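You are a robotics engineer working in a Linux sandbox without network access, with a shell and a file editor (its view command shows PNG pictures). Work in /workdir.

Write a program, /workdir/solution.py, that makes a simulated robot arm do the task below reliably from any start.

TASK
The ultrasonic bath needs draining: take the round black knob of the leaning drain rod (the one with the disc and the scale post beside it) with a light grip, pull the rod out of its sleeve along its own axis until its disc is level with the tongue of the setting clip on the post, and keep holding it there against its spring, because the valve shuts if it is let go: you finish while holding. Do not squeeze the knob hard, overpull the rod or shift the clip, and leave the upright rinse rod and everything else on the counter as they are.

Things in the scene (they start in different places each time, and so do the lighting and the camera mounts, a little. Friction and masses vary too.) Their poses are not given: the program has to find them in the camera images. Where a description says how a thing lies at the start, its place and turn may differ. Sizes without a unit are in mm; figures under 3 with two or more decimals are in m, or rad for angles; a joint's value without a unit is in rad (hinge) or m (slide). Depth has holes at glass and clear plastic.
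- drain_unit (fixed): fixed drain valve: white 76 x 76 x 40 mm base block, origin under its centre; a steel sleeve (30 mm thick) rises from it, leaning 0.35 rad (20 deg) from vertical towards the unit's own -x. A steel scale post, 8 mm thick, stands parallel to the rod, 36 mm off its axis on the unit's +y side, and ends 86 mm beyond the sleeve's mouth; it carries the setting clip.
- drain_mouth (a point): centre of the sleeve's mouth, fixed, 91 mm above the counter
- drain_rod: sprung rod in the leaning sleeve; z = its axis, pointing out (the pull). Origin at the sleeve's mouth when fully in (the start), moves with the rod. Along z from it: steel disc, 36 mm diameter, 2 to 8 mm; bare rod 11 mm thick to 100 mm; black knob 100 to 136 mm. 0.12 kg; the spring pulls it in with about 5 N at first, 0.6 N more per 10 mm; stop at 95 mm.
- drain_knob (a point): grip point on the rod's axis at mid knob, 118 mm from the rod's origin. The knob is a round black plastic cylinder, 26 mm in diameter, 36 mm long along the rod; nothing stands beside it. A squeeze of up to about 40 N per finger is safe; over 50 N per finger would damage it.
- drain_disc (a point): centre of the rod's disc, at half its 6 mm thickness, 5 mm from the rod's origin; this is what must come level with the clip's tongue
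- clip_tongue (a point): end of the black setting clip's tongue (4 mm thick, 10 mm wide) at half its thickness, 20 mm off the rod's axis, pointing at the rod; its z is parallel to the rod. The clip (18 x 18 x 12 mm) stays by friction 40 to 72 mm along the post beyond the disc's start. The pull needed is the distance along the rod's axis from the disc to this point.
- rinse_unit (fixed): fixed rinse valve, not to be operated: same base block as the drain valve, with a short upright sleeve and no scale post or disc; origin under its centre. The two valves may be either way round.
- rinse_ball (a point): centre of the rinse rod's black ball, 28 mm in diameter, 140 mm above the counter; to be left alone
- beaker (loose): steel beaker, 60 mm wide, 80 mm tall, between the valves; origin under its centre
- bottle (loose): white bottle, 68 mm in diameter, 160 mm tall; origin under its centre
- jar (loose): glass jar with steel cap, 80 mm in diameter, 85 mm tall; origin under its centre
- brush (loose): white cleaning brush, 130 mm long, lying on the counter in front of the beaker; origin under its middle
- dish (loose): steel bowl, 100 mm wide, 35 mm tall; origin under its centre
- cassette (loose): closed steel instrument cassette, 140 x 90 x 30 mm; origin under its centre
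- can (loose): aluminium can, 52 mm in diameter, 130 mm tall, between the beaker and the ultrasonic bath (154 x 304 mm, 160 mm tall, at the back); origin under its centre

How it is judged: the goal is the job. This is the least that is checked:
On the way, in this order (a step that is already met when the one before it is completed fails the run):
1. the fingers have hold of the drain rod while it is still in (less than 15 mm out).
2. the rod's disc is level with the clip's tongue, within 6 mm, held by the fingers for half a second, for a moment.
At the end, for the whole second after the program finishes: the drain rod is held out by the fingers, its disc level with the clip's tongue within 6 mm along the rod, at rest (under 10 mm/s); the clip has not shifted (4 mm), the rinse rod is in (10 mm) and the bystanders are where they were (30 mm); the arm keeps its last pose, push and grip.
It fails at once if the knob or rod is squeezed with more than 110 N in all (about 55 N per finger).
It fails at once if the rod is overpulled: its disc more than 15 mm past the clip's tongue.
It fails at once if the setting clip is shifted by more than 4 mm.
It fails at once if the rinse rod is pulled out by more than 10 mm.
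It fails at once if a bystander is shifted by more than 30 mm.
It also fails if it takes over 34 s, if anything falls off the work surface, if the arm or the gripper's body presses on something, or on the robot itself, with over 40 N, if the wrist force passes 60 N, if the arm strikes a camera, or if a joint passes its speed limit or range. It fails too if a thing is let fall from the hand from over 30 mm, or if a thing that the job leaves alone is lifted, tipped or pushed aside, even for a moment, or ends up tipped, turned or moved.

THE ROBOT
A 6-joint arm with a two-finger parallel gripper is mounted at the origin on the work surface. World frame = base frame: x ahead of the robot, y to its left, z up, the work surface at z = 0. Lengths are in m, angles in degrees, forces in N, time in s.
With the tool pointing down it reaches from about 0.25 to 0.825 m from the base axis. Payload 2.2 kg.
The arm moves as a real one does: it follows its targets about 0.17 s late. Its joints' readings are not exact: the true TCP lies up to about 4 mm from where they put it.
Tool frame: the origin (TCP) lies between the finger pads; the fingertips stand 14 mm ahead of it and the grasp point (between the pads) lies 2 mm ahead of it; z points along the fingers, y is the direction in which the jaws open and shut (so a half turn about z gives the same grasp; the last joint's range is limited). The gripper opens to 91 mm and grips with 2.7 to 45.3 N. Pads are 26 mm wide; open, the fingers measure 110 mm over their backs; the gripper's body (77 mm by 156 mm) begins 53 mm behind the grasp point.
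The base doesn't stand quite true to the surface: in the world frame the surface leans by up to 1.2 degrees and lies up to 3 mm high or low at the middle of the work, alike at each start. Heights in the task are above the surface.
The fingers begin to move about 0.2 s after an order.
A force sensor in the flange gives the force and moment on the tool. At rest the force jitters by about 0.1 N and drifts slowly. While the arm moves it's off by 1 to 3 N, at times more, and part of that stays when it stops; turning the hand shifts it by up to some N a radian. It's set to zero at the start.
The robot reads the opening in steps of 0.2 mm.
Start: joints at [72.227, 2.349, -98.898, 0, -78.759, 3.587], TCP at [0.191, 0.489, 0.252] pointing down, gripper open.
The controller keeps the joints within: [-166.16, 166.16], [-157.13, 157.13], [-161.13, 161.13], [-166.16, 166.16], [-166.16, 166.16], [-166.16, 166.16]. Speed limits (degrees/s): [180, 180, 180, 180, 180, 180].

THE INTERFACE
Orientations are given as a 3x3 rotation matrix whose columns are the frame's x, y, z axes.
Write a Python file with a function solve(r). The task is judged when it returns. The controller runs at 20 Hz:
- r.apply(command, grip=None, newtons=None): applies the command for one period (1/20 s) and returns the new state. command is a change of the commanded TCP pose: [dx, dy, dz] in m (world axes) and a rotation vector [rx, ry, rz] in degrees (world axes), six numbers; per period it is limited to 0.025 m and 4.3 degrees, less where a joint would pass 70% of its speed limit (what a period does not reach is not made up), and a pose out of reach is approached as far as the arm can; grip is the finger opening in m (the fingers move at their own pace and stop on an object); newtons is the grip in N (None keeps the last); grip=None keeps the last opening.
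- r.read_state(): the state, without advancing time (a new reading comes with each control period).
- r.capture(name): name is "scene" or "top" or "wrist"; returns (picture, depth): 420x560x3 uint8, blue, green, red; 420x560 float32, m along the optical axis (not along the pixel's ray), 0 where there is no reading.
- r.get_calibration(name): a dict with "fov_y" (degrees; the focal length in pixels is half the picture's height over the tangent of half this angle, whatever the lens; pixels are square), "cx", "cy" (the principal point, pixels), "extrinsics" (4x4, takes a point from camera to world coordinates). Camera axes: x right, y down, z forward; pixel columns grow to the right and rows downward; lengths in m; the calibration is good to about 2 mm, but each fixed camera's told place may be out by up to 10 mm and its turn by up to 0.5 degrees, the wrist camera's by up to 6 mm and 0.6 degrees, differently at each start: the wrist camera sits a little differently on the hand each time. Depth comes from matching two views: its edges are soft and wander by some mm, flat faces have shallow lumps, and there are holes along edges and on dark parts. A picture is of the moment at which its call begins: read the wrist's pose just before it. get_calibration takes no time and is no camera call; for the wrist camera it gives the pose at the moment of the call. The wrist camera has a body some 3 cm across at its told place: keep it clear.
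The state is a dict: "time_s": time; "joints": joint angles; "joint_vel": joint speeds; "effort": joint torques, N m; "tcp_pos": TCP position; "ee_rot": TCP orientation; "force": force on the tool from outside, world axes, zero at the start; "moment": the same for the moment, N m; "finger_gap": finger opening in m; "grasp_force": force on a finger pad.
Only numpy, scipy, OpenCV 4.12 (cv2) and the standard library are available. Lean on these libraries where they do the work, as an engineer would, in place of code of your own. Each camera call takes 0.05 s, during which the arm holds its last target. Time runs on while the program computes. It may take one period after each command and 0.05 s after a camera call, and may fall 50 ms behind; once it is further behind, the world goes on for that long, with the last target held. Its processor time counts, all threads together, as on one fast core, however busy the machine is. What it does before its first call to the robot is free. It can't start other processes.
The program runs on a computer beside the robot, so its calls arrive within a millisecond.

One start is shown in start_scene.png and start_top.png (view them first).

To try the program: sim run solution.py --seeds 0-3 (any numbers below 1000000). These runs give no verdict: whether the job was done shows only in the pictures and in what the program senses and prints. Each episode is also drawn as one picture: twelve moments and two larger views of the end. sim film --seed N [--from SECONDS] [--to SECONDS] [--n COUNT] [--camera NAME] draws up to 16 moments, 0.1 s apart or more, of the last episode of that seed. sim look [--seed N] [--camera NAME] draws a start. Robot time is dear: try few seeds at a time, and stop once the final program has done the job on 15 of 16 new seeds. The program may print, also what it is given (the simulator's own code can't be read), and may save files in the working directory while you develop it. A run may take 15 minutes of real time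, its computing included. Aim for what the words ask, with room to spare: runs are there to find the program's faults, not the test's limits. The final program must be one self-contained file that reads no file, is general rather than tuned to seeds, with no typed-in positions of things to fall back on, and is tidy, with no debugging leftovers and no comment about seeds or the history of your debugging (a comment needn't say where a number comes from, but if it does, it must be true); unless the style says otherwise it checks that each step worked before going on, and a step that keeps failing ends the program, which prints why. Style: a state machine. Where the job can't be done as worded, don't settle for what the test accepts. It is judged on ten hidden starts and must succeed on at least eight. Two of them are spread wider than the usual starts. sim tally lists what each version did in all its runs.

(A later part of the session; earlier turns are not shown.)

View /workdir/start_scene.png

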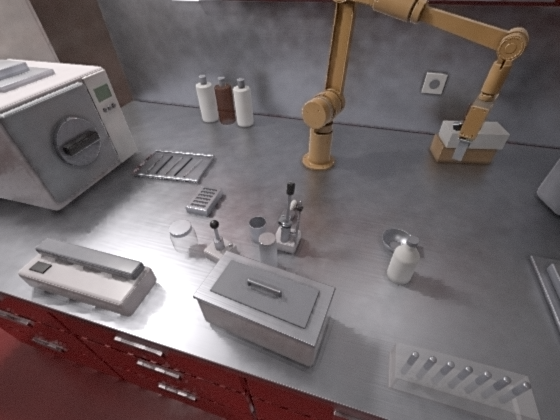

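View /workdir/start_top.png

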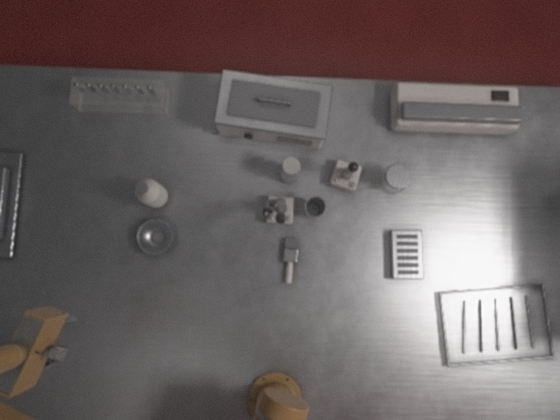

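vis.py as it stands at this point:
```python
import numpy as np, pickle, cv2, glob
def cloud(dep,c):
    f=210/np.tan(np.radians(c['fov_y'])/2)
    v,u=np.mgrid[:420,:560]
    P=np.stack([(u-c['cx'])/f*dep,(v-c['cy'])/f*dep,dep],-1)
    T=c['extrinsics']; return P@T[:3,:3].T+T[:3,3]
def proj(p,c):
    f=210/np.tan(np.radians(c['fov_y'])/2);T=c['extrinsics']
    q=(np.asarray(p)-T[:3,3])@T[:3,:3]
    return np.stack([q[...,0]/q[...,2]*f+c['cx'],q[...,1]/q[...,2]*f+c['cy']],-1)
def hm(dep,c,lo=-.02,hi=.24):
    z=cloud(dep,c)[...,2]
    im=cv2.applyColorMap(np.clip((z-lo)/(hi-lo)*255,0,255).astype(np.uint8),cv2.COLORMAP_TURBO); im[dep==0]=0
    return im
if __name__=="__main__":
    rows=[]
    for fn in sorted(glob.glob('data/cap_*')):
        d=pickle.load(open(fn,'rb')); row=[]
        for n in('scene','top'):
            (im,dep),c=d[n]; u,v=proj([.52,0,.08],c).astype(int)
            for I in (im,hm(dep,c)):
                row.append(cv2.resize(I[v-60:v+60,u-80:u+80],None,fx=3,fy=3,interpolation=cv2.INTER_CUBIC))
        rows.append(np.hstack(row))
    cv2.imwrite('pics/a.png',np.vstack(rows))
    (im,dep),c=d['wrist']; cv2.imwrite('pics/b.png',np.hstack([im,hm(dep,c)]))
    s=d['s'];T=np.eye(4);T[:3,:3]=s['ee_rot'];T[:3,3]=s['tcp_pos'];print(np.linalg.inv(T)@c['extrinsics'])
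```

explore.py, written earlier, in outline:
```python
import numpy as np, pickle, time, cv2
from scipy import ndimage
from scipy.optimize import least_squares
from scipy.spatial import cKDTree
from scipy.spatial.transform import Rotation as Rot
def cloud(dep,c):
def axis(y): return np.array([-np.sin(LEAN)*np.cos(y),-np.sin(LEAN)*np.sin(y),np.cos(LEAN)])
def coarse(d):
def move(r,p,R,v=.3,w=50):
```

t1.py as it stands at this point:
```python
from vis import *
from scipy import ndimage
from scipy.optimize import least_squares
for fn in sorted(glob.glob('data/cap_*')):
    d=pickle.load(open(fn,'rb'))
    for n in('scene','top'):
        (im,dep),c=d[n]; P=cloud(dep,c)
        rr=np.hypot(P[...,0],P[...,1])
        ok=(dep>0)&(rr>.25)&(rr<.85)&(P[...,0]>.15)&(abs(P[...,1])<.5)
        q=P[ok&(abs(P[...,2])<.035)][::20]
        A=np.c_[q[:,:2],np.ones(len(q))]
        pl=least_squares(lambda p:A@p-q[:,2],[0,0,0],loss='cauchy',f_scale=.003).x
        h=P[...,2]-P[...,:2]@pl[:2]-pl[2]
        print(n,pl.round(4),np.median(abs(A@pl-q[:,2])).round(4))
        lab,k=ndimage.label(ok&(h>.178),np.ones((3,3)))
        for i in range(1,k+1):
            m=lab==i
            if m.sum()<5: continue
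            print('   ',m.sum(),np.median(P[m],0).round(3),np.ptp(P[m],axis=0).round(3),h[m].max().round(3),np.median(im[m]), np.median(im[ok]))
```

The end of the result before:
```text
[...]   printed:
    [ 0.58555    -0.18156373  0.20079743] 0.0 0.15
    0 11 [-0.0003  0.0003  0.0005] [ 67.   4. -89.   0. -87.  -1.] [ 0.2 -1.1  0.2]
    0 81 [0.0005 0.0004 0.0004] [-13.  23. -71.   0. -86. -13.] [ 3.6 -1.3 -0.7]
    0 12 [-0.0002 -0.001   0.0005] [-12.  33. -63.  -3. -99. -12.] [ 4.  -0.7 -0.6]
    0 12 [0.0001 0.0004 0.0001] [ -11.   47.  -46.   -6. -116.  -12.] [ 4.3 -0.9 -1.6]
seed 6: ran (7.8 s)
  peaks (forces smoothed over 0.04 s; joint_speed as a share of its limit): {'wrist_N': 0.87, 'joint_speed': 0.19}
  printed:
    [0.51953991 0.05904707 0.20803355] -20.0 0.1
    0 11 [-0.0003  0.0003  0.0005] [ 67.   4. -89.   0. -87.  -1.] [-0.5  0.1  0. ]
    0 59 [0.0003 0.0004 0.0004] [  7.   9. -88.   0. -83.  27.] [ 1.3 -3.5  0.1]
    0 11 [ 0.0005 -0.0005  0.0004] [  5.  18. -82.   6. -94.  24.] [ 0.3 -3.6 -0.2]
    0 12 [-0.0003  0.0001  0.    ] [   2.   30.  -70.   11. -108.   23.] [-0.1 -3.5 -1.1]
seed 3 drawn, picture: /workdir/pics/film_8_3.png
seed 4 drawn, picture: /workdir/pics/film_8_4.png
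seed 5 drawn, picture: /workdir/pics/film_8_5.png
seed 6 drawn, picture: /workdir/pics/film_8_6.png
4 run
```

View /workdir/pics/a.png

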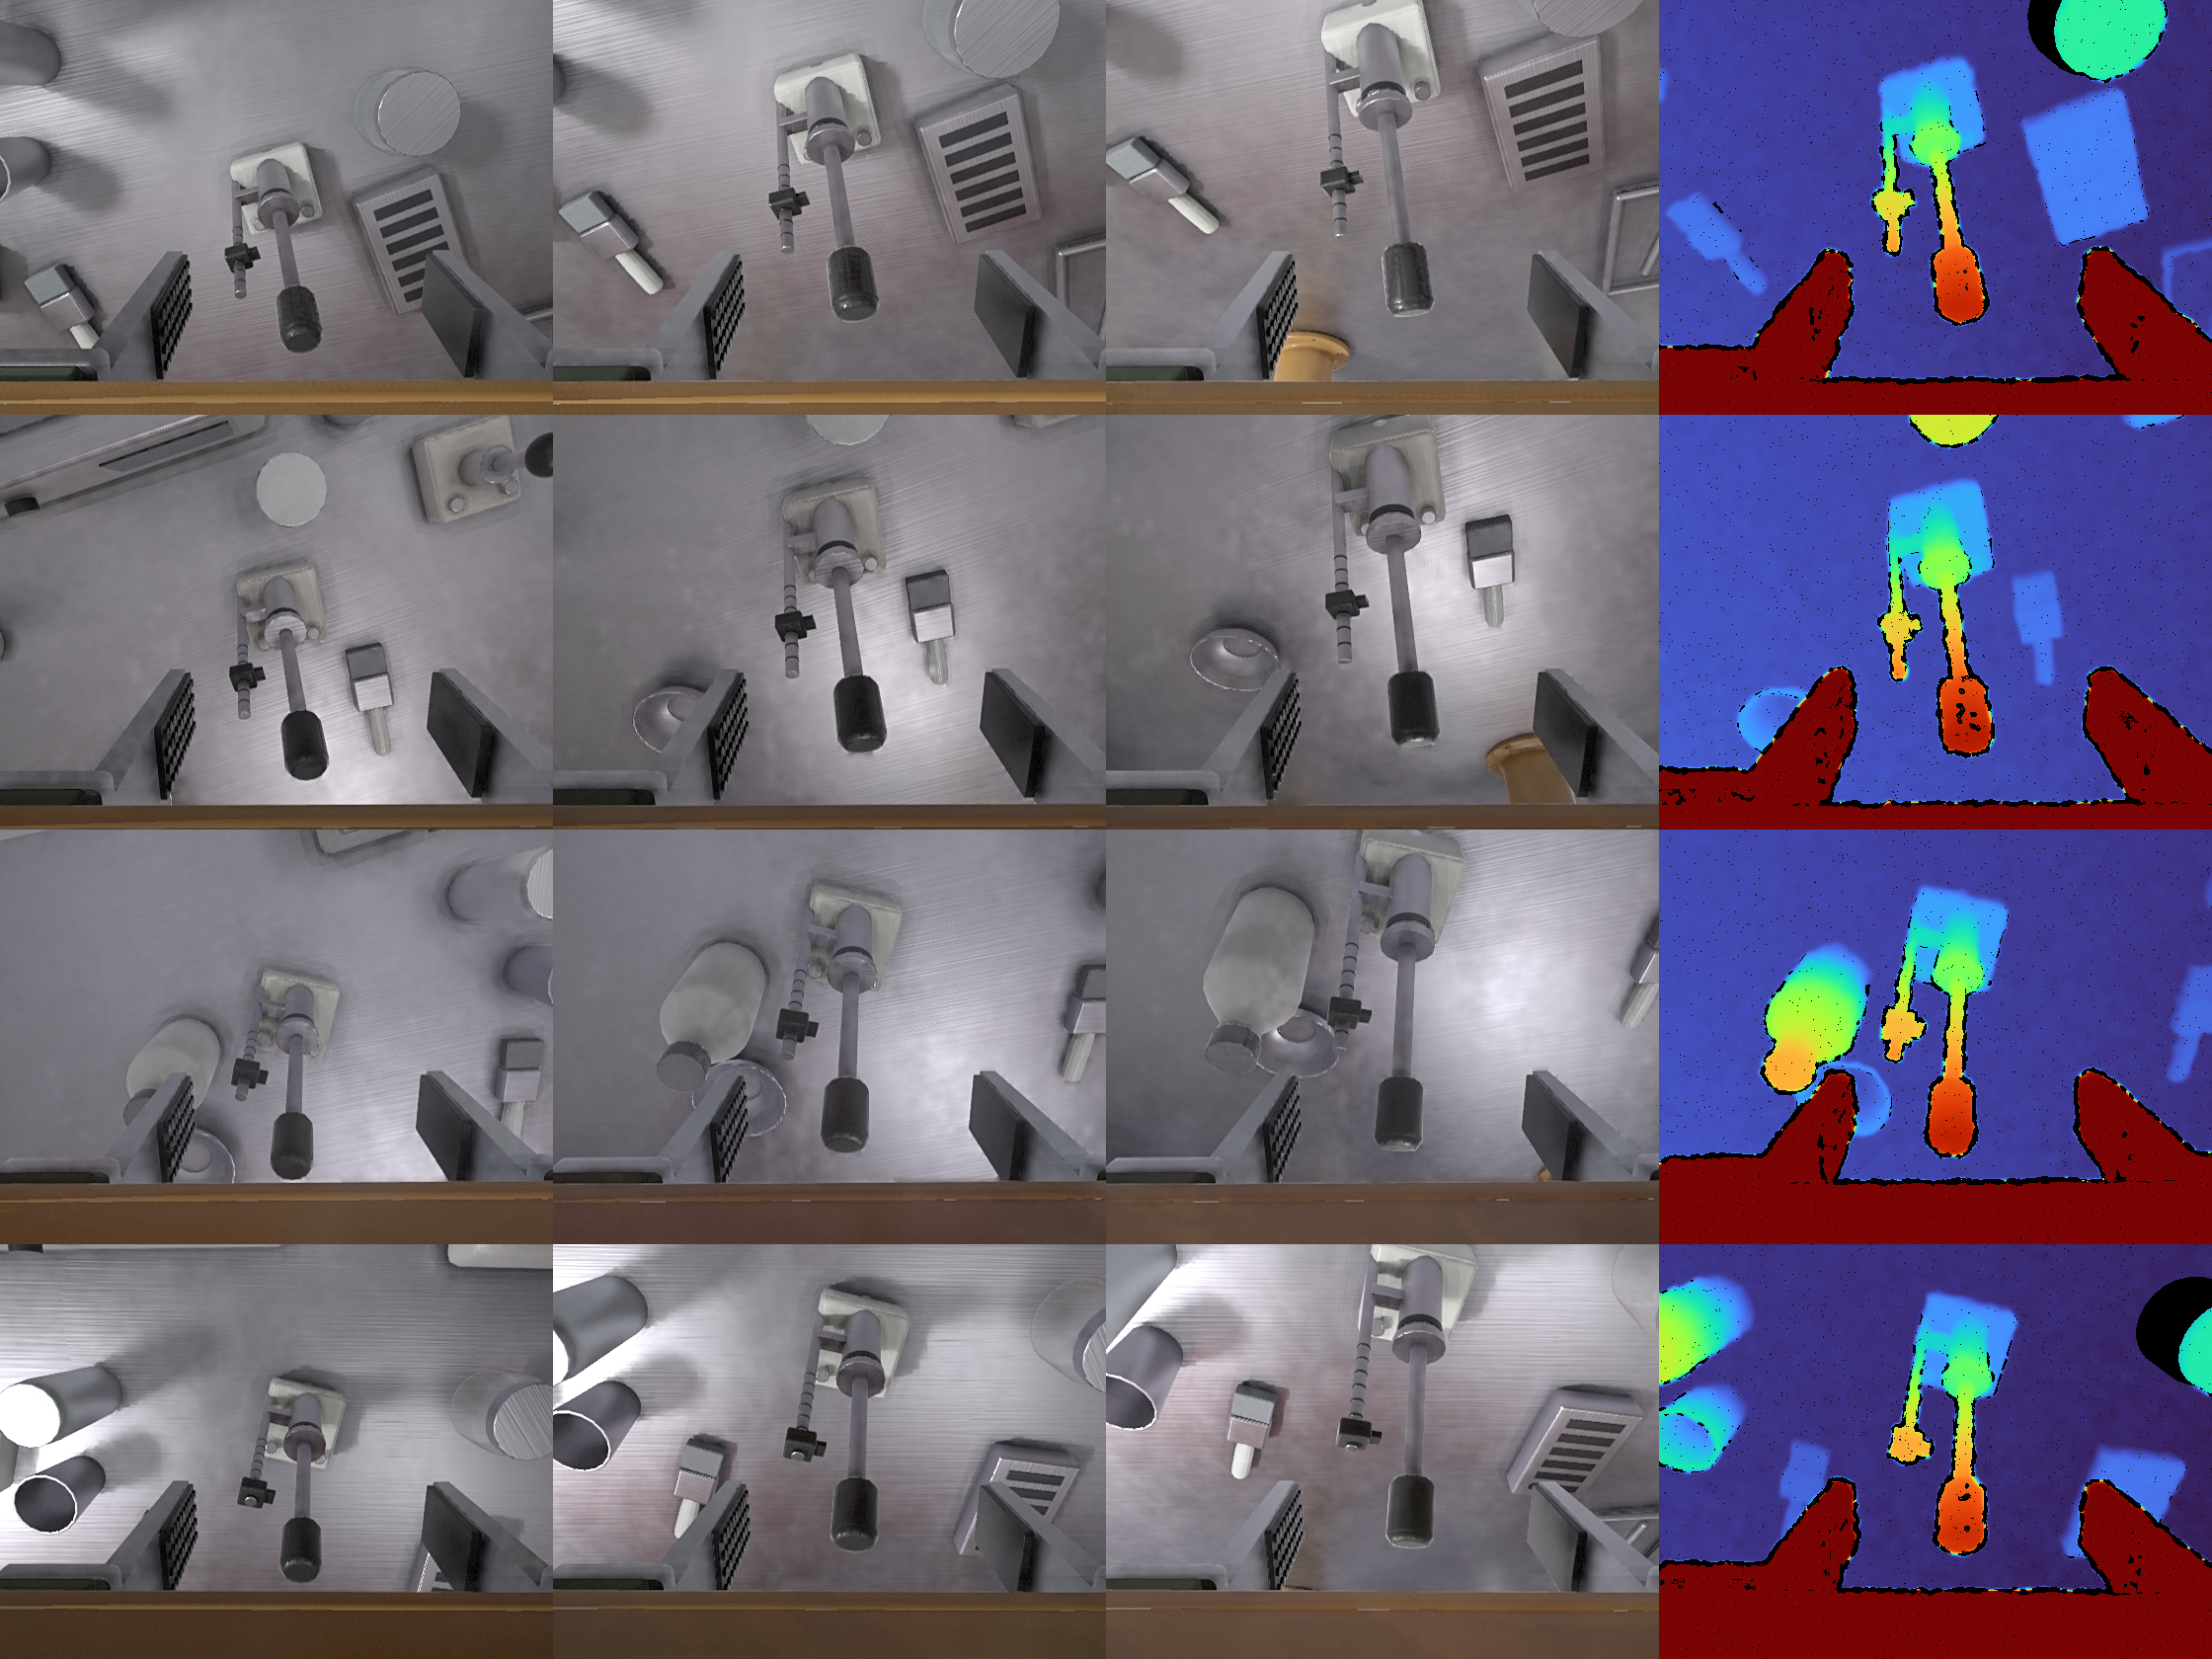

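```bash
cd /workdir; cat > t3.py <<'E'
from vis import *
from explore import *
import matplotlib
E
python3 t3.py 2>&1 | tail -1
cat > t3.py <<'E'
from vis import *
from explore import *
def cyl(q,y,r,a,b):
    dr=np.hypot(q[:,0],q[:,1]-y)-r; dz=abs(q[:,2]-(a+b)/2)-(b-a)/2
    return np.minimum(np.maximum(dr,dz),0)+np.hypot(np.maximum(dr,0),np.maximum(dz,0))
def sdf(q):
    return np.min([cyl(q,0,.013,.1,.136),cyl(q,0,.0055,0,.11),cyl(q,0,.018,.002,.008),cyl(q,0,.015,-.05,0),cyl(q,.036,.004,-.04,.086)],0)
rows=[];J=[];X=[]
for fn in sorted(glob.glob('data/ex_*')):
    d=pickle.load(open(fn,'rb'));row=[]
    J+=[s['joints'] for s in d['log'][::5]];X+=[(s['tcp_pos'],s['ee_rot']) for s in d['log'][::5]]
    for j,((im,dep),c,s) in enumerate(d['w']):
        P=cloud(dep,c);ok=dep>.17
        q=P[ok&(abs(P[...,2])<.035)][::100]
        A=np.c_[q[:,:2],np.ones(len(q))]
        pl=least_squares(lambda p:A@p-q[:,2],[0,0,0],loss='cauchy',f_scale=.002).x
        h=P[...,2]-P[...,:2]@pl[:2]-pl[2]
        Rt=Rot.from_rotvec([pl[1],-pl[0],0])
        def fr(p):
            R=(Rt*Rot.from_euler('ZY',[p[3],-LEAN])).as_matrix();return p[:3]-.118*R[:,2],R
        p=np.r_[d['k'],d['yaw']]
        good=cv2.erode(ok.astype(np.uint8),np.ones((3,3)))>0
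        for g,fs in((.03,.005),(.006,.001)):
            o,R=fr(p);Q=P[good&(h>.06)];Q=Q[sdf((Q-o)@R)<g][::3]
            def res(p):
                o,R=fr(p);return sdf((Q-o)@R)
            f=least_squares(res,p,loss='cauchy',f_scale=fs,x_scale=[1,1,1,10]);p=f.x
        o,R=fr(p);print(pl.round(4),(p[:3]*1e3).round(1),np.degrees(p[3]).round(1),len(Q),np.median(abs(f.fun)).round(5),'mouth h',(o[2]-o[:2]@pl[:2]-pl[2]).round(4))
        if j==1:
            q=(P[ok]-o)@R;m=(abs(q[:,0])<.03)&(q[:,1]>-.03)&(q[:,1]<.06)&(q[:,2]>-.07)&(q[:,2]<.15)
            for ax in(0,1):
                I=np.full((900,400,3),(255,220,200),np.uint8)
                for a,col in zip(q[m],im[ok][m]): cv2.circle(I,(int(140+a[ax]*4000),int(600-a[2]*4000)),1,col.tolist(),-1)
                for z in(0,.002,.008,.086,.1,.136):cv2.line(I,(0,int(600-z*4000)),(400,int(600-z*4000)),(0,0,255))
                for z in((-.013,0,.013),(-.013,0,.013,.02,.036))[ax]:cv2.line(I,(int(140+z*4000),0),(int(140+z*4000),900),(0,160,0))
                row.append(I)
    rows.append(np.hstack(row))
cv2.imwrite('pics/a.png',np.vstack([np.hstack(rows[:2]),np.hstack(rows[2:])]))
J=np.radians(J)
def res(p):
    W=np.array([x-R[:,2]*p[3] for x,R in X])
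    r=p[1]*np.sin(J[:,1])+p[2]*np.sin(J[:,1]-J[:,2])-p[4]*np.cos(J[:,1]-J[:,2]);z=p[0]+p[1]*np.cos(J[:,1])+p[2]*np.cos(J[:,1]-J[:,2])+p[4]*np.sin(J[:,1]-J[:,2])
    return np.r_[np.hypot(W[:,0],W[:,1])-r,W[:,2]-z]
f=least_squares(res,[.2,.4,.4,.2,0]);print(f.x,abs(f.fun).max())
E
python3 t3.py
```

View /workdir/pics/a.png

```text
ModuleNotFoundError: No module named 'matplotlib'
[0.0003 0.0236 0.0001] [ 477.7 -250.2  195.8] 2.9 1825 0.00073 mouth h 0.0906
[-0.0003  0.0192 -0.0014] [ 476.  -251.5  200.6] 3.4 2572 0.00071 mouth h 0.0962
[-0.0015  0.015  -0.0029] [ 476.7 -252.   199.4] 3.7 3183 0.00068 mouth h 0.0959
[ 0.0005  0.023  -0.0024] [513.3  57.6 201.6] -8.6 1814 0.00063 mouth h 0.0916
[-0.0007  0.0198 -0.0019] [514.2  56.4 201.6] -8.2 2626 0.00055 mouth h 0.0919
[-0.0023  0.0163 -0.0015] [515.   56.1 200.9] -8.1 3085 0.00061 mouth h 0.0918
[-0.0002  0.0221 -0.0075] [551.2 223.6 198.2] -24.1 1862 0.0008 mouth h 0.09
[-0.0004  0.0197 -0.0076] [549.9 223.8 197.9] -24.8 2678 0.00066 mouth h 0.0905
[-0.001   0.0173 -0.0073] [547.2 224.8 202.9] -24.8 3212 0.00072 mouth h 0.0959
[ 0.0031  0.0182 -0.0074] [ 591.2 -184.1  192.1] -14.0 1708 0.00068 mouth h 0.0901
[ 0.0029  0.0133 -0.0098] [ 590.4 -184.7  190.5] -13.4 2511 0.00065 mouth h 0.0902
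[ 0.0027  0.0084 -0.012 ] [ 587.5 -184.5  194.9] -13.4 3087 0.00066 mouth h 0.0961
[ 0.25079495  0.39046145  0.51913967  0.28519375 -0.00261229] 0.010467297091518724
```

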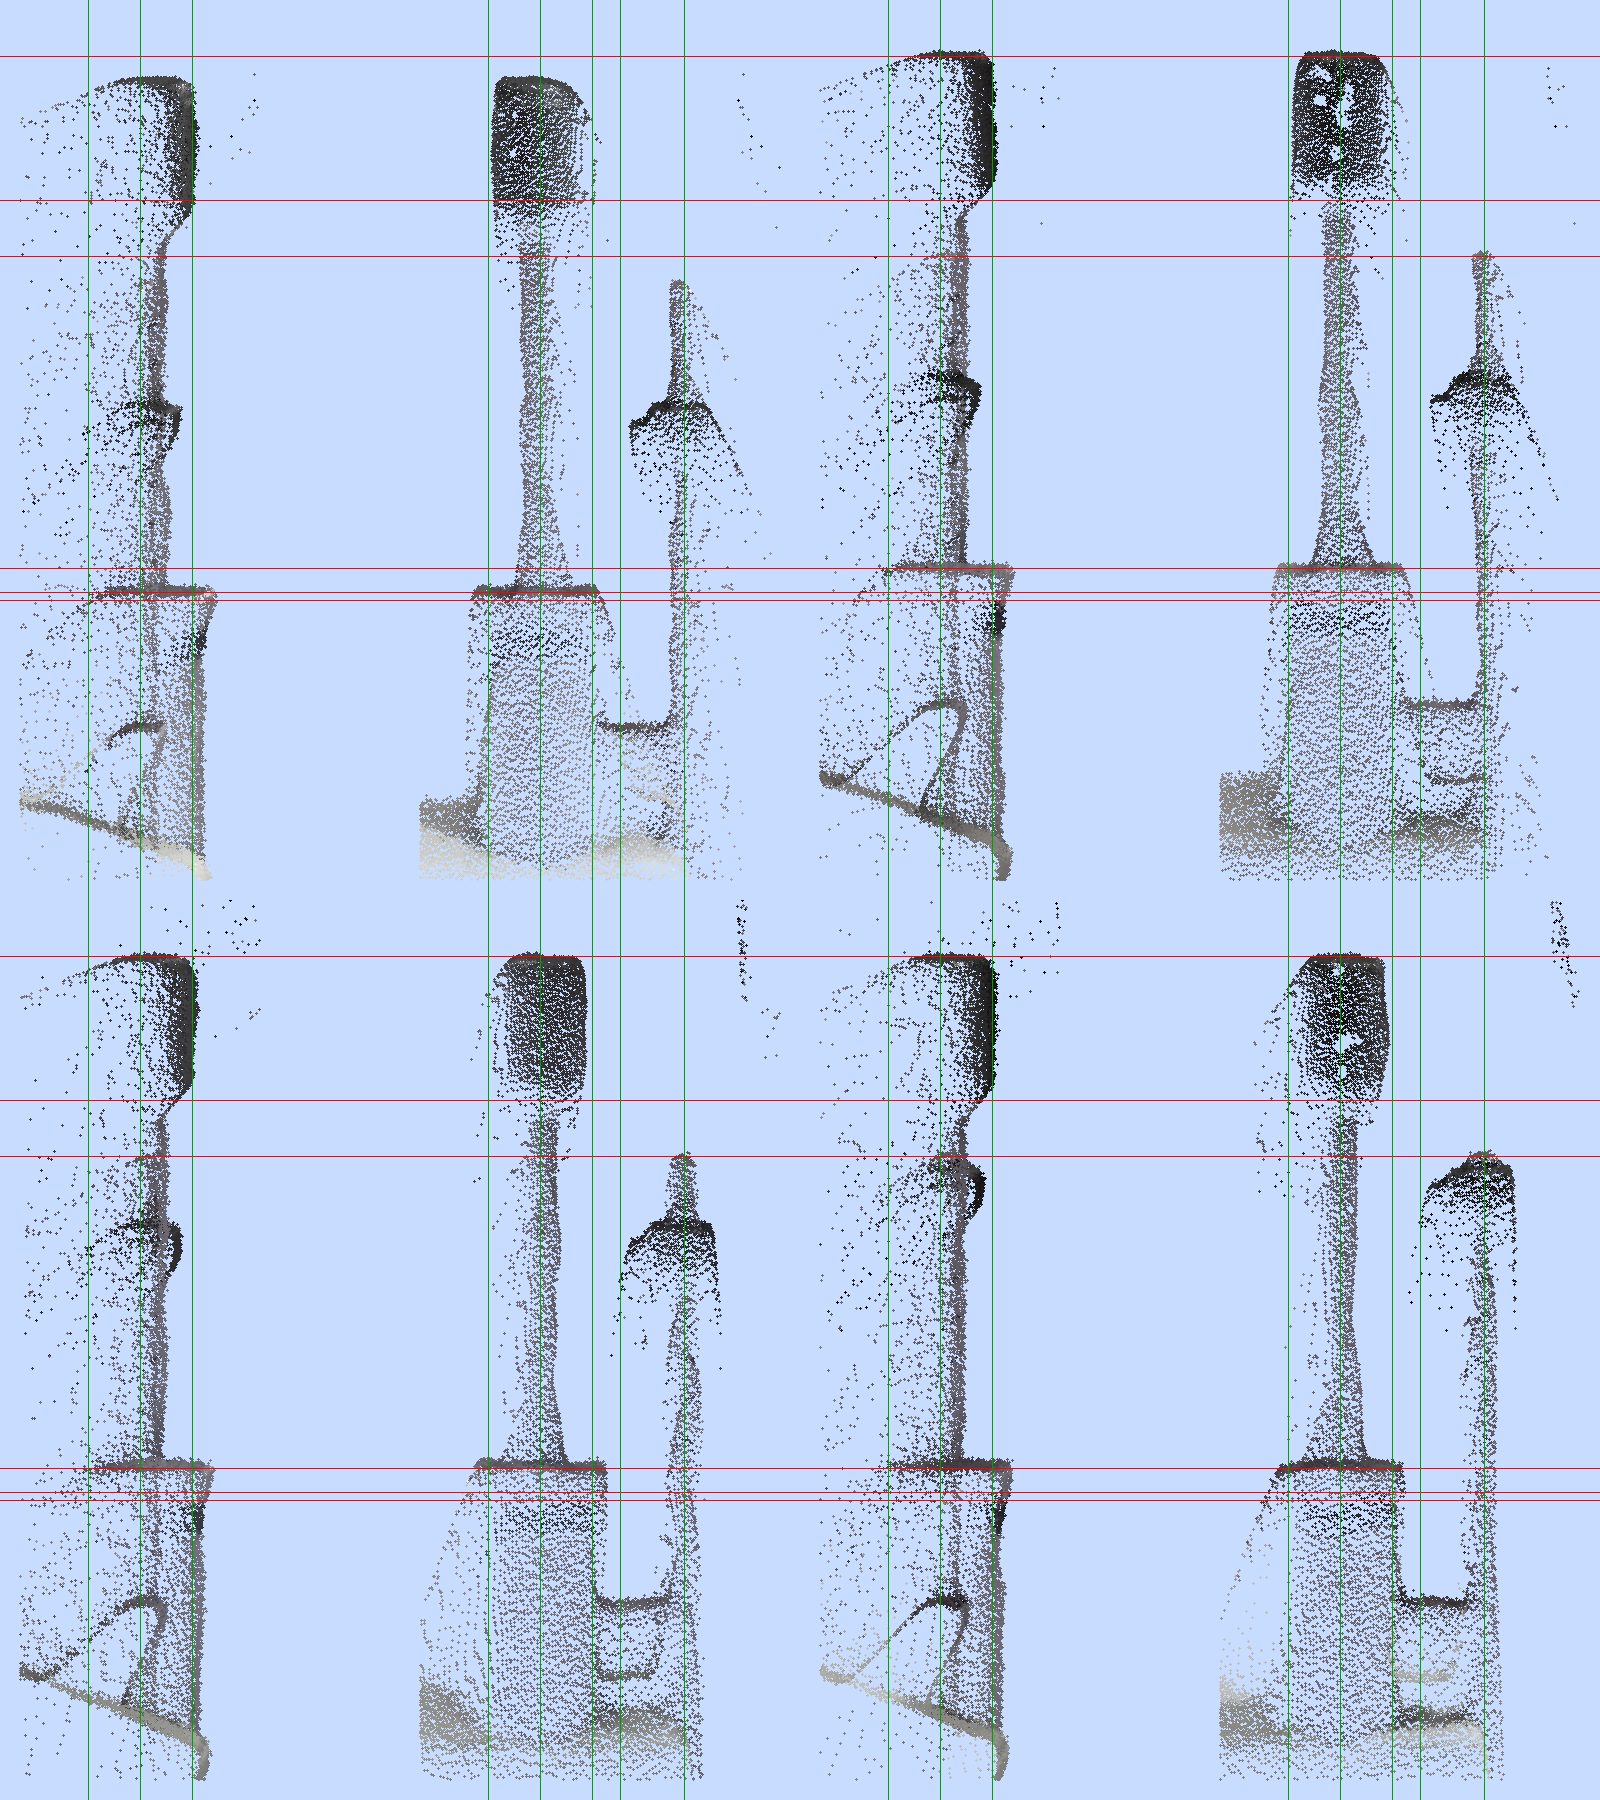

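```bash
cd /workdir; cat > solution.py <<'E'
"""Pull the drain rod out until its disc is level with the setting clip, and hold it.

The fixed cameras find the valve roughly. The wrist camera then fits a model of the valve
to its depth picture and reads the pull that is needed from the disc and the clip. The hand
centres itself on the knob by force, pulls along the rod, and checks the level by sight.

Rod frame: origin at the rod's origin, z out along the rod, y towards the scale post.
"""
import itertools
from dataclasses import dataclass

import cv2
import numpy as np
from scipy import ndimage
from scipy.optimize import least_squares
from scipy.spatial import cKDTree
from scipy.spatial.transform import Rotation

# The valve (m, rad); Z values lie along the rod, from its origin.
LEAN = 0.35
MOUTH_HEIGHT = 0.091
KNOB_Z, KNOB_RADIUS, KNOB_HALF = 0.118, 0.013, 0.018
KNOB_HEIGHT = MOUTH_HEIGHT + KNOB_Z * np.cos(LEAN)
DISC_Z, DISC_TOP, DISC_RADIUS = 0.005, 0.008, 0.018
ROD_RADIUS, SLEEVE_RADIUS = 0.0055, 0.015
POST_Y, POST_RADIUS, POST_END = 0.036, 0.004, 0.086
CLIP_BOXES = (((-0.009, 0.009), (0.027, 0.045), (-0.006, 0.006)),   # body
              ((-0.005, 0.005), (0.020, 0.027), (-0.002, 0.002)))   # tongue
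PULL_RANGE = (0.040, 0.072)

# The robot and its handling (m, s, N, degrees).
PERIOD = 0.05
TIME_LIMIT = 32.0
GRASP_AHEAD = 0.002
OPENING = 0.091
TOUCH_GRIP, HOLD_GRIP = 6.0, 24.0
PULL_SPEED = 0.02
LEVEL_TOLERANCE = 0.0015
MAX_FAILURES = 3


class StepFailed(Exception):
    """A step did not work; `retry` is the state to go on from, or None if there is none."""

    def __init__(self, why, retry=None):
        super().__init__(why)
        self.retry = retry


# ---------------------------------------------------------------- perception

class View:
    """One picture, with its depth turned into world points."""

    def __init__(self, picture, depth, calibration):
        self.grey = cv2.cvtColor(picture, cv2.COLOR_BGR2GRAY).astype(np.float32)
        self.depth = depth
        self.valid = depth > 0
        self.focal = depth.shape[0] / 2 / np.tan(np.radians(calibration["fov_y"]) / 2)
        self.centre = np.array([calibration["cx"], calibration["cy"]])
        pose = np.asarray(calibration["extrinsics"])
        self.rot, self.pos = pose[:3, :3], pose[:3, 3]
        v, u = np.indices(depth.shape)
        rays = np.dstack([(u - self.centre[0]) / self.focal, (v - self.centre[1]) / self.focal,
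                          np.ones(depth.shape)])
        self.points = (rays * depth[..., None]) @ self.rot.T + self.pos

    def project(self, points):
        """Pixels and depths of world points."""
        local = (points - self.pos) @ self.rot
        return local[..., :2] / local[..., 2:] * self.focal + self.centre, local[..., 2]


@dataclass
class Rod:
    """Pose of the rod: the knob's centre, and yaw, pitch and roll of the rod frame."""
    knob: np.ndarray
    angles: np.ndarray

    @property
    def rot(self):
        return Rotation.from_euler("ZYX", self.angles).as_matrix()

    @property
    def axis(self):
        return self.rot[:, 2]

    def to_local(self, points):
        return (points - self.knob) @ self.rot + [0, 0, KNOB_Z]

    def to_world(self, points):
        return (points - np.array([0, 0, KNOB_Z])) @ self.rot.T + self.knob


def counter_plane(points):
    """Coefficients (a, b, c) of the counter, z = a x + b y + c."""
    low = points[np.abs(points[:, 2]) < 0.035]
    low = low[::max(1, len(low) // 1500)]
    design = np.c_[low[:, :2], np.ones(len(low))]
    return least_squares(lambda p: design @ p - low[:, 2], np.zeros(3), jac=lambda p: design.copy(),
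                         loss="cauchy", f_scale=0.003).x


def find_rods(view):
    """(misfit, Rod) for each small dark thing at knob height with a leaning stem under it."""
    x, y, z = np.moveaxis(view.points, -1, 0)
    reach = np.hypot(x, y)
    area = view.valid & (x > 0.15) & (reach > 0.25) & (reach < 0.85)
    a, b, c = counter_plane(view.points[area])
    height = z - (a * x + b * y + c)
    raised = view.points[area & (height > 0.02)]
    counter_grey = np.median(view.grey[area])
    yaws = np.radians(np.arange(-180, 180, 4))
    axes = np.c_[-np.sin(LEAN) * np.cos(yaws), -np.sin(LEAN) * np.sin(yaws),
                 np.full(len(yaws), np.cos(LEAN))]
    stems = -axes[:, None] * np.linspace(0.04, 0.165, 12)[:, None]
    labels, _ = ndimage.label(area & (height > KNOB_HEIGHT - 0.024), np.ones((3, 3)))
    found = []
    for pixels in ndimage.value_indices(labels, ignore_value=0).values():
        blob = view.points[pixels]
        if (len(blob) < 6 or np.ptp(blob[:, :2], axis=0).max() > 0.07
                or abs(np.percentile(height[pixels], 80) - KNOB_HEIGHT - 0.01) > 0.025
                or np.percentile(view.grey[pixels], 25) > 0.8 * counter_grey):
            continue
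        knob = np.median(blob, axis=0)
        knob[2] = a * knob[0] + b * knob[1] + c + KNOB_HEIGHT
        near = raised[np.linalg.norm(raised[:, :2] - knob[:2], axis=1) < 0.13]
        misfit = np.minimum(cKDTree(near).query(knob + stems)[0], 0.03).mean(axis=1)
        if misfit.min() < 0.018:
            found.append((misfit.min(), Rod(knob, np.array([yaws[misfit.argmin()], -LEAN, 0]))))
    return found


def part_distances(local, out):
    """Distances of rod-frame points to each surface seen from above, with the rod `out` m out."""
    x, y, z = local.T
    from_rod, from_post = np.hypot(x, y), np.hypot(x, y - POST_Y)

    def patch(radial, radii, levels):
        return np.hypot(radial - np.clip(radial, *radii), z - np.clip(z, *levels))

    knob_top = KNOB_Z + KNOB_HALF
    return {
        "knob": patch(from_rod, (KNOB_RADIUS,) * 2, (KNOB_Z - KNOB_HALF, knob_top)),
        "knob top": patch(from_rod, (0, KNOB_RADIUS), (knob_top,) * 2),
        "rod": patch(from_rod, (ROD_RADIUS,) * 2, (-out, KNOB_Z - KNOB_HALF)),
        "disc": patch(from_rod, (ROD_RADIUS, DISC_RADIUS), (DISC_TOP,) * 2),
        "sleeve": patch(from_rod, (SLEEVE_RADIUS,) * 2, (-0.05 - out, -out)),
        "post": patch(from_post, (POST_RADIUS,) * 2, (-0.04 - out, POST_END - out)),
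    }


def fit_rod(view, points, guess, out, gates):
    """Fit the valve's model to world points, taking those within each of `gates` in turn."""
    def distances(p, cloud):
        return np.min(list(part_distances(Rod(p[:3], p[3:]).to_local(cloud), out).values()), axis=0)

    p = np.r_[guess.knob, guess.angles]
    points = points[np.linalg.norm(points - guess.to_world([0, 0, 0.05]), axis=1) < 0.14]
    points = points[points[:, 2] > guess.knob[2] - out * np.cos(LEAN) - KNOB_HEIGHT + 0.06]
    for gate in gates:
        cloud = points[distances(p, points) < gate]
        if len(cloud) < 200:
            return None
        cloud = cloud[::max(1, len(cloud) // 1000)]
        # The known lean enters as twenty more residuals for pitch and for roll.
        p = least_squares(lambda p: np.r_[distances(p, cloud), np.repeat(p[4:] + [LEAN, 0], 20) * 4 * gate],
                          p, loss="soft_l1" if gate > 0.02 else "cauchy", f_scale=gate / 5,
                          x_scale=[1, 1, 1, 10, 10, 10], ftol=1e-4, max_nfev=25).x
    rod = Rod(p[:3], p[3:])
    support = {name: np.sum(d < 0.0015) for name, d in part_distances(rod.to_local(points), out).items()}
    upright = np.abs(p[4:] + [LEAN, 0]).max() < np.radians(4)
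    return rod if upright and min(support["disc"], support["rod"], support["post"]) > 80 else None


def find_tongue(view, rod, out):
    """How far the tongue lies beyond the disc: slides the clip's outline along the post."""
    gaps = np.arange(PULL_RANGE[0] - 0.012, PULL_RANGE[1] + 0.012, 0.00025) - out
    corners = np.array([list(itertools.product(*box)) for box in CLIP_BOXES])
    pixels, depths = view.project(rod.to_world(corners + np.outer(gaps + DISC_Z, [0, 0, 1])[:, None, None]))
    left, top = np.floor(pixels.min(axis=(0, 1, 2))).astype(int)
    right, bottom = np.ceil(pixels.max(axis=(0, 1, 2))).astype(int) + 1
    if min(left, top) < 0 or bottom > view.grey.shape[0] or right > view.grey.shape[1]:
        return None
    window = np.s_[top:bottom, left:right]
    grey = view.grey[window]
    black, bright = np.percentile(grey, [4, 65])
    darkness = np.clip((0.75 - (grey - black) / max(bright - black, 1.0)) / 0.4, 0, 1)
    darkness[view.depth[window] > depths.max() + 0.03] *= 0.5   # dark things on the counter

    scores = []
    for boxes in pixels - [left, top]:
        outline = np.zeros(grey.shape, np.uint8)
        for box in boxes:
            cv2.fillConvexPoly(outline, cv2.convexHull(np.round(box * 16).astype(np.int32)), 1, shift=4)
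        scores.append(darkness[outline > 0].mean())
    scores = ndimage.gaussian_filter1d(scores, 3)
    best = scores.argmax()
    return gaps[best] if scores[best] > 0.5 and 0 < best < len(gaps) - 1 else None
E
cat > t4.py <<'E'
import pickle,glob,time,sys
from solution import *
np.set_printoptions(suppress=True,linewidth=160)
for fn in sorted(glob.glob('data/cap_*')+glob.glob('data/ex_*')):
    d=pickle.load(open(fn,'rb'))
    for n in('scene','top'):
        t=time.process_time();f=find_rods(View(*d[n][0],d[n][1]))
        print(n,[(round(m,4),r.knob.round(3),np.degrees(r.angles[0]).round()) for m,r in f],round(time.process_time()-t,2))
rows=[];rng=np.random.default_rng(0)
for fn in sorted(glob.glob('data/ex_*')):
    d=pickle.load(open(fn,'rb'));row=[]
    for (im,dep),c,s in d['w']:
        t=time.process_time();v=View(im,dep,c)
        pts=v.points[v.valid];pts=pts[(pts-s['tcp_pos'])@s['ee_rot'][:,2]>.02]
        G=(.035,.012,.004)
        rod=fit_rod(v,pts,Rod(d['k'],np.array([d['yaw'],-LEAN,0])),0,G)
        if rod is None: print('none');row.append(np.zeros((600,600,3),np.uint8));continue
        g=find_tongue(v,rod,0);t=time.process_time()-t
        q=rod.to_local(pts);m=(abs(q[:,0])<.008)&(abs(q[:,1]-.036)<.008)&(np.hypot(q[:,0],q[:,1]-.036)>.0055)&(abs(q[:,2]-g-.011)<.004)
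        bad=0
        for i in range(15):
            r2=fit_rod(v,pts,Rod(rod.knob+rng.uniform(-.018,.018,3),np.array([rod.angles[0]+rng.uniform(-.6,.6),-LEAN,0])),0,G)
            bad+= 1 if r2 is None else 100*(np.linalg.norm(r2.knob-rod.knob)>.001)
        print((rod.knob*1e3).round(1),np.degrees(rod.angles).round(1),round(g*1e3,1),'depth',round((np.median(q[m,2])-.011)*1e3,1),m.sum(),round(t,2),'bad',bad,[int((x<.0015).sum()) for x in part_distances(q,0).values()])
        c0=v.project(rod.to_world(np.array([0,.02,g/2+.015])))[0].astype(int)-60;c0=np.maximum(c0,0)
        I=cv2.resize(im[c0[1]:c0[1]+120,c0[0]:c0[0]+120],None,fx=5,fy=5,interpolation=cv2.INTER_CUBIC);I=cv2.convertScaleAbs(I,alpha=1.6)
        a=np.linspace(0,6.28,30)
        for P in [np.array(list(itertools.product(*b)))+[0,0,g+.005] for b in CLIP_BOXES]+[np.c_[.018*np.cos(a),.018*np.sin(a),a*0+.008]]:
            for p in (v.project(rod.to_world(P))[0]-c0+.5)*5: cv2.circle(I,tuple(p.astype(int)),2,(0,0,255),-1)
        row.append(I)
    rows.append(np.vstack(row))
cv2.imwrite('pics/a.png',np.hstack(rows))
E
OMP_NUM_THREADS=1 python3 t4.py
```

View /workdir/pics/a.png

```text
scene [(np.float64(0.0115), array([ 0.486, -0.245,  0.193]), np.float64(-8.0))] 0.05
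top [(np.float64(0.0057), array([ 0.472, -0.256,  0.209]), np.float64(-12.0))] 0.04
scene [(np.float64(0.0085), array([0.491, 0.247, 0.198]), np.float64(-36.0))] 0.03
top [(np.float64(0.0054), array([0.501, 0.245, 0.208]), np.float64(-40.0))] 0.03
scene [(np.float64(0.0093), array([ 0.563, -0.11 ,  0.191]), np.float64(44.0))] 0.03
top [(np.float64(0.0068), array([ 0.543, -0.1  ,  0.195]), np.float64(12.0))] 0.03
scene [(np.float64(0.0049), array([0.631, 0.044, 0.21 ]), np.float64(-48.0)), (np.float64(0.0062), array([0.632, 0.029, 0.209]), np.float64(4.0))] 0.03
top [(np.float64(0.0058), array([0.64 , 0.042, 0.2  ]), np.float64(-40.0))] 0.03
scene [(np.float64(0.0115), array([ 0.486, -0.245,  0.193]), np.float64(-8.0))] 0.03
top [(np.float64(0.0057), array([ 0.472, -0.256,  0.209]), np.float64(-12.0))] 0.03
scene [(np.float64(0.0085), array([0.529, 0.062, 0.207]), np.float64(-20.0))] 0.03
top [(np.float64(0.0037), array([0.51 , 0.056, 0.204]), np.float64(-24.0))] 0.03
scene [(np.float64(0.0089), array([0.553, 0.222, 0.214]), np.float64(-12.0))] 0.03
top [(np.float64(0.0044), array([0.544, 0.22 , 0.198]), np.float64(-24.0))] 0.03
scene [(np.float64(0.008), array([ 0.594, -0.183,  0.198]), np.float64(-32.0))] 0.03
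top [(np.float64(0.006), array([ 0.577, -0.18 ,  0.195]), np.float64(4.0))] 0.03
[ 477.5 -250.7  195.5] [  3.3 -20.6   1.4] 43.0 depth 43.5 157 0.06 bad 0 [1449, 508, 861, 547, 930, 601]
[ 477.8 -251.8  194.8] [  3.3 -20.4   1.4] 43.8 depth 42.9 169 0.08 bad 0 [2116, 456, 1301, 913, 1572, 912]
[ 478.4 -252.2  193.9] [  3.7 -20.2   1. ] 43.0 depth 43.3 142 0.06 bad 6 [2532, 236, 1788, 1008, 2547, 1102]
[513.3  57.6 201.6] [ -8.6 -20.    1.3] 43.3 depth 44.1 181 0.07 bad 0 [1469, 608, 956, 684, 927, 662]
[514.2  56.1 201.4] [ -8.4 -20.    1.2] 43.3 depth 43.6 198 0.07 bad 2 [2143, 566, 1517, 945, 1575, 1026]
[514.9  56.  200.7] [ -8.1 -20.    1. ] 43.8 depth 43.5 157 0.07 bad 3 [2396, 248, 1893, 913, 2562, 1139]
[551.  223.  198.1] [-25.2 -19.5   2. ] 57.0 depth 57.3 200 0.07 bad 1 [1410, 544, 789, 607, 964, 567]
[549.8 223.7 197.8] [-25.  -19.7   1.2] 56.8 depth 57.2 228 0.07 bad 2 [2034, 452, 1355, 884, 1583, 1048]
[548.9 224.1 197.1] [-24.8 -19.7   0.8] 57.5 depth 56.9 155 0.07 bad 4 [2256, 168, 1860, 976, 2490, 1297]
[ 591.1 -184.4  191.9] [-14.1 -20.1   1.5] 70.0 depth 71.8 210 0.07 bad 0 [1299, 489, 853, 586, 868, 573]
[ 590.3 -185.   190.4] [-13.9 -20.1   1.2] 70.0 depth 71.2 212 0.07 bad 1 [1937, 482, 1384, 838, 1483, 921]
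none
```

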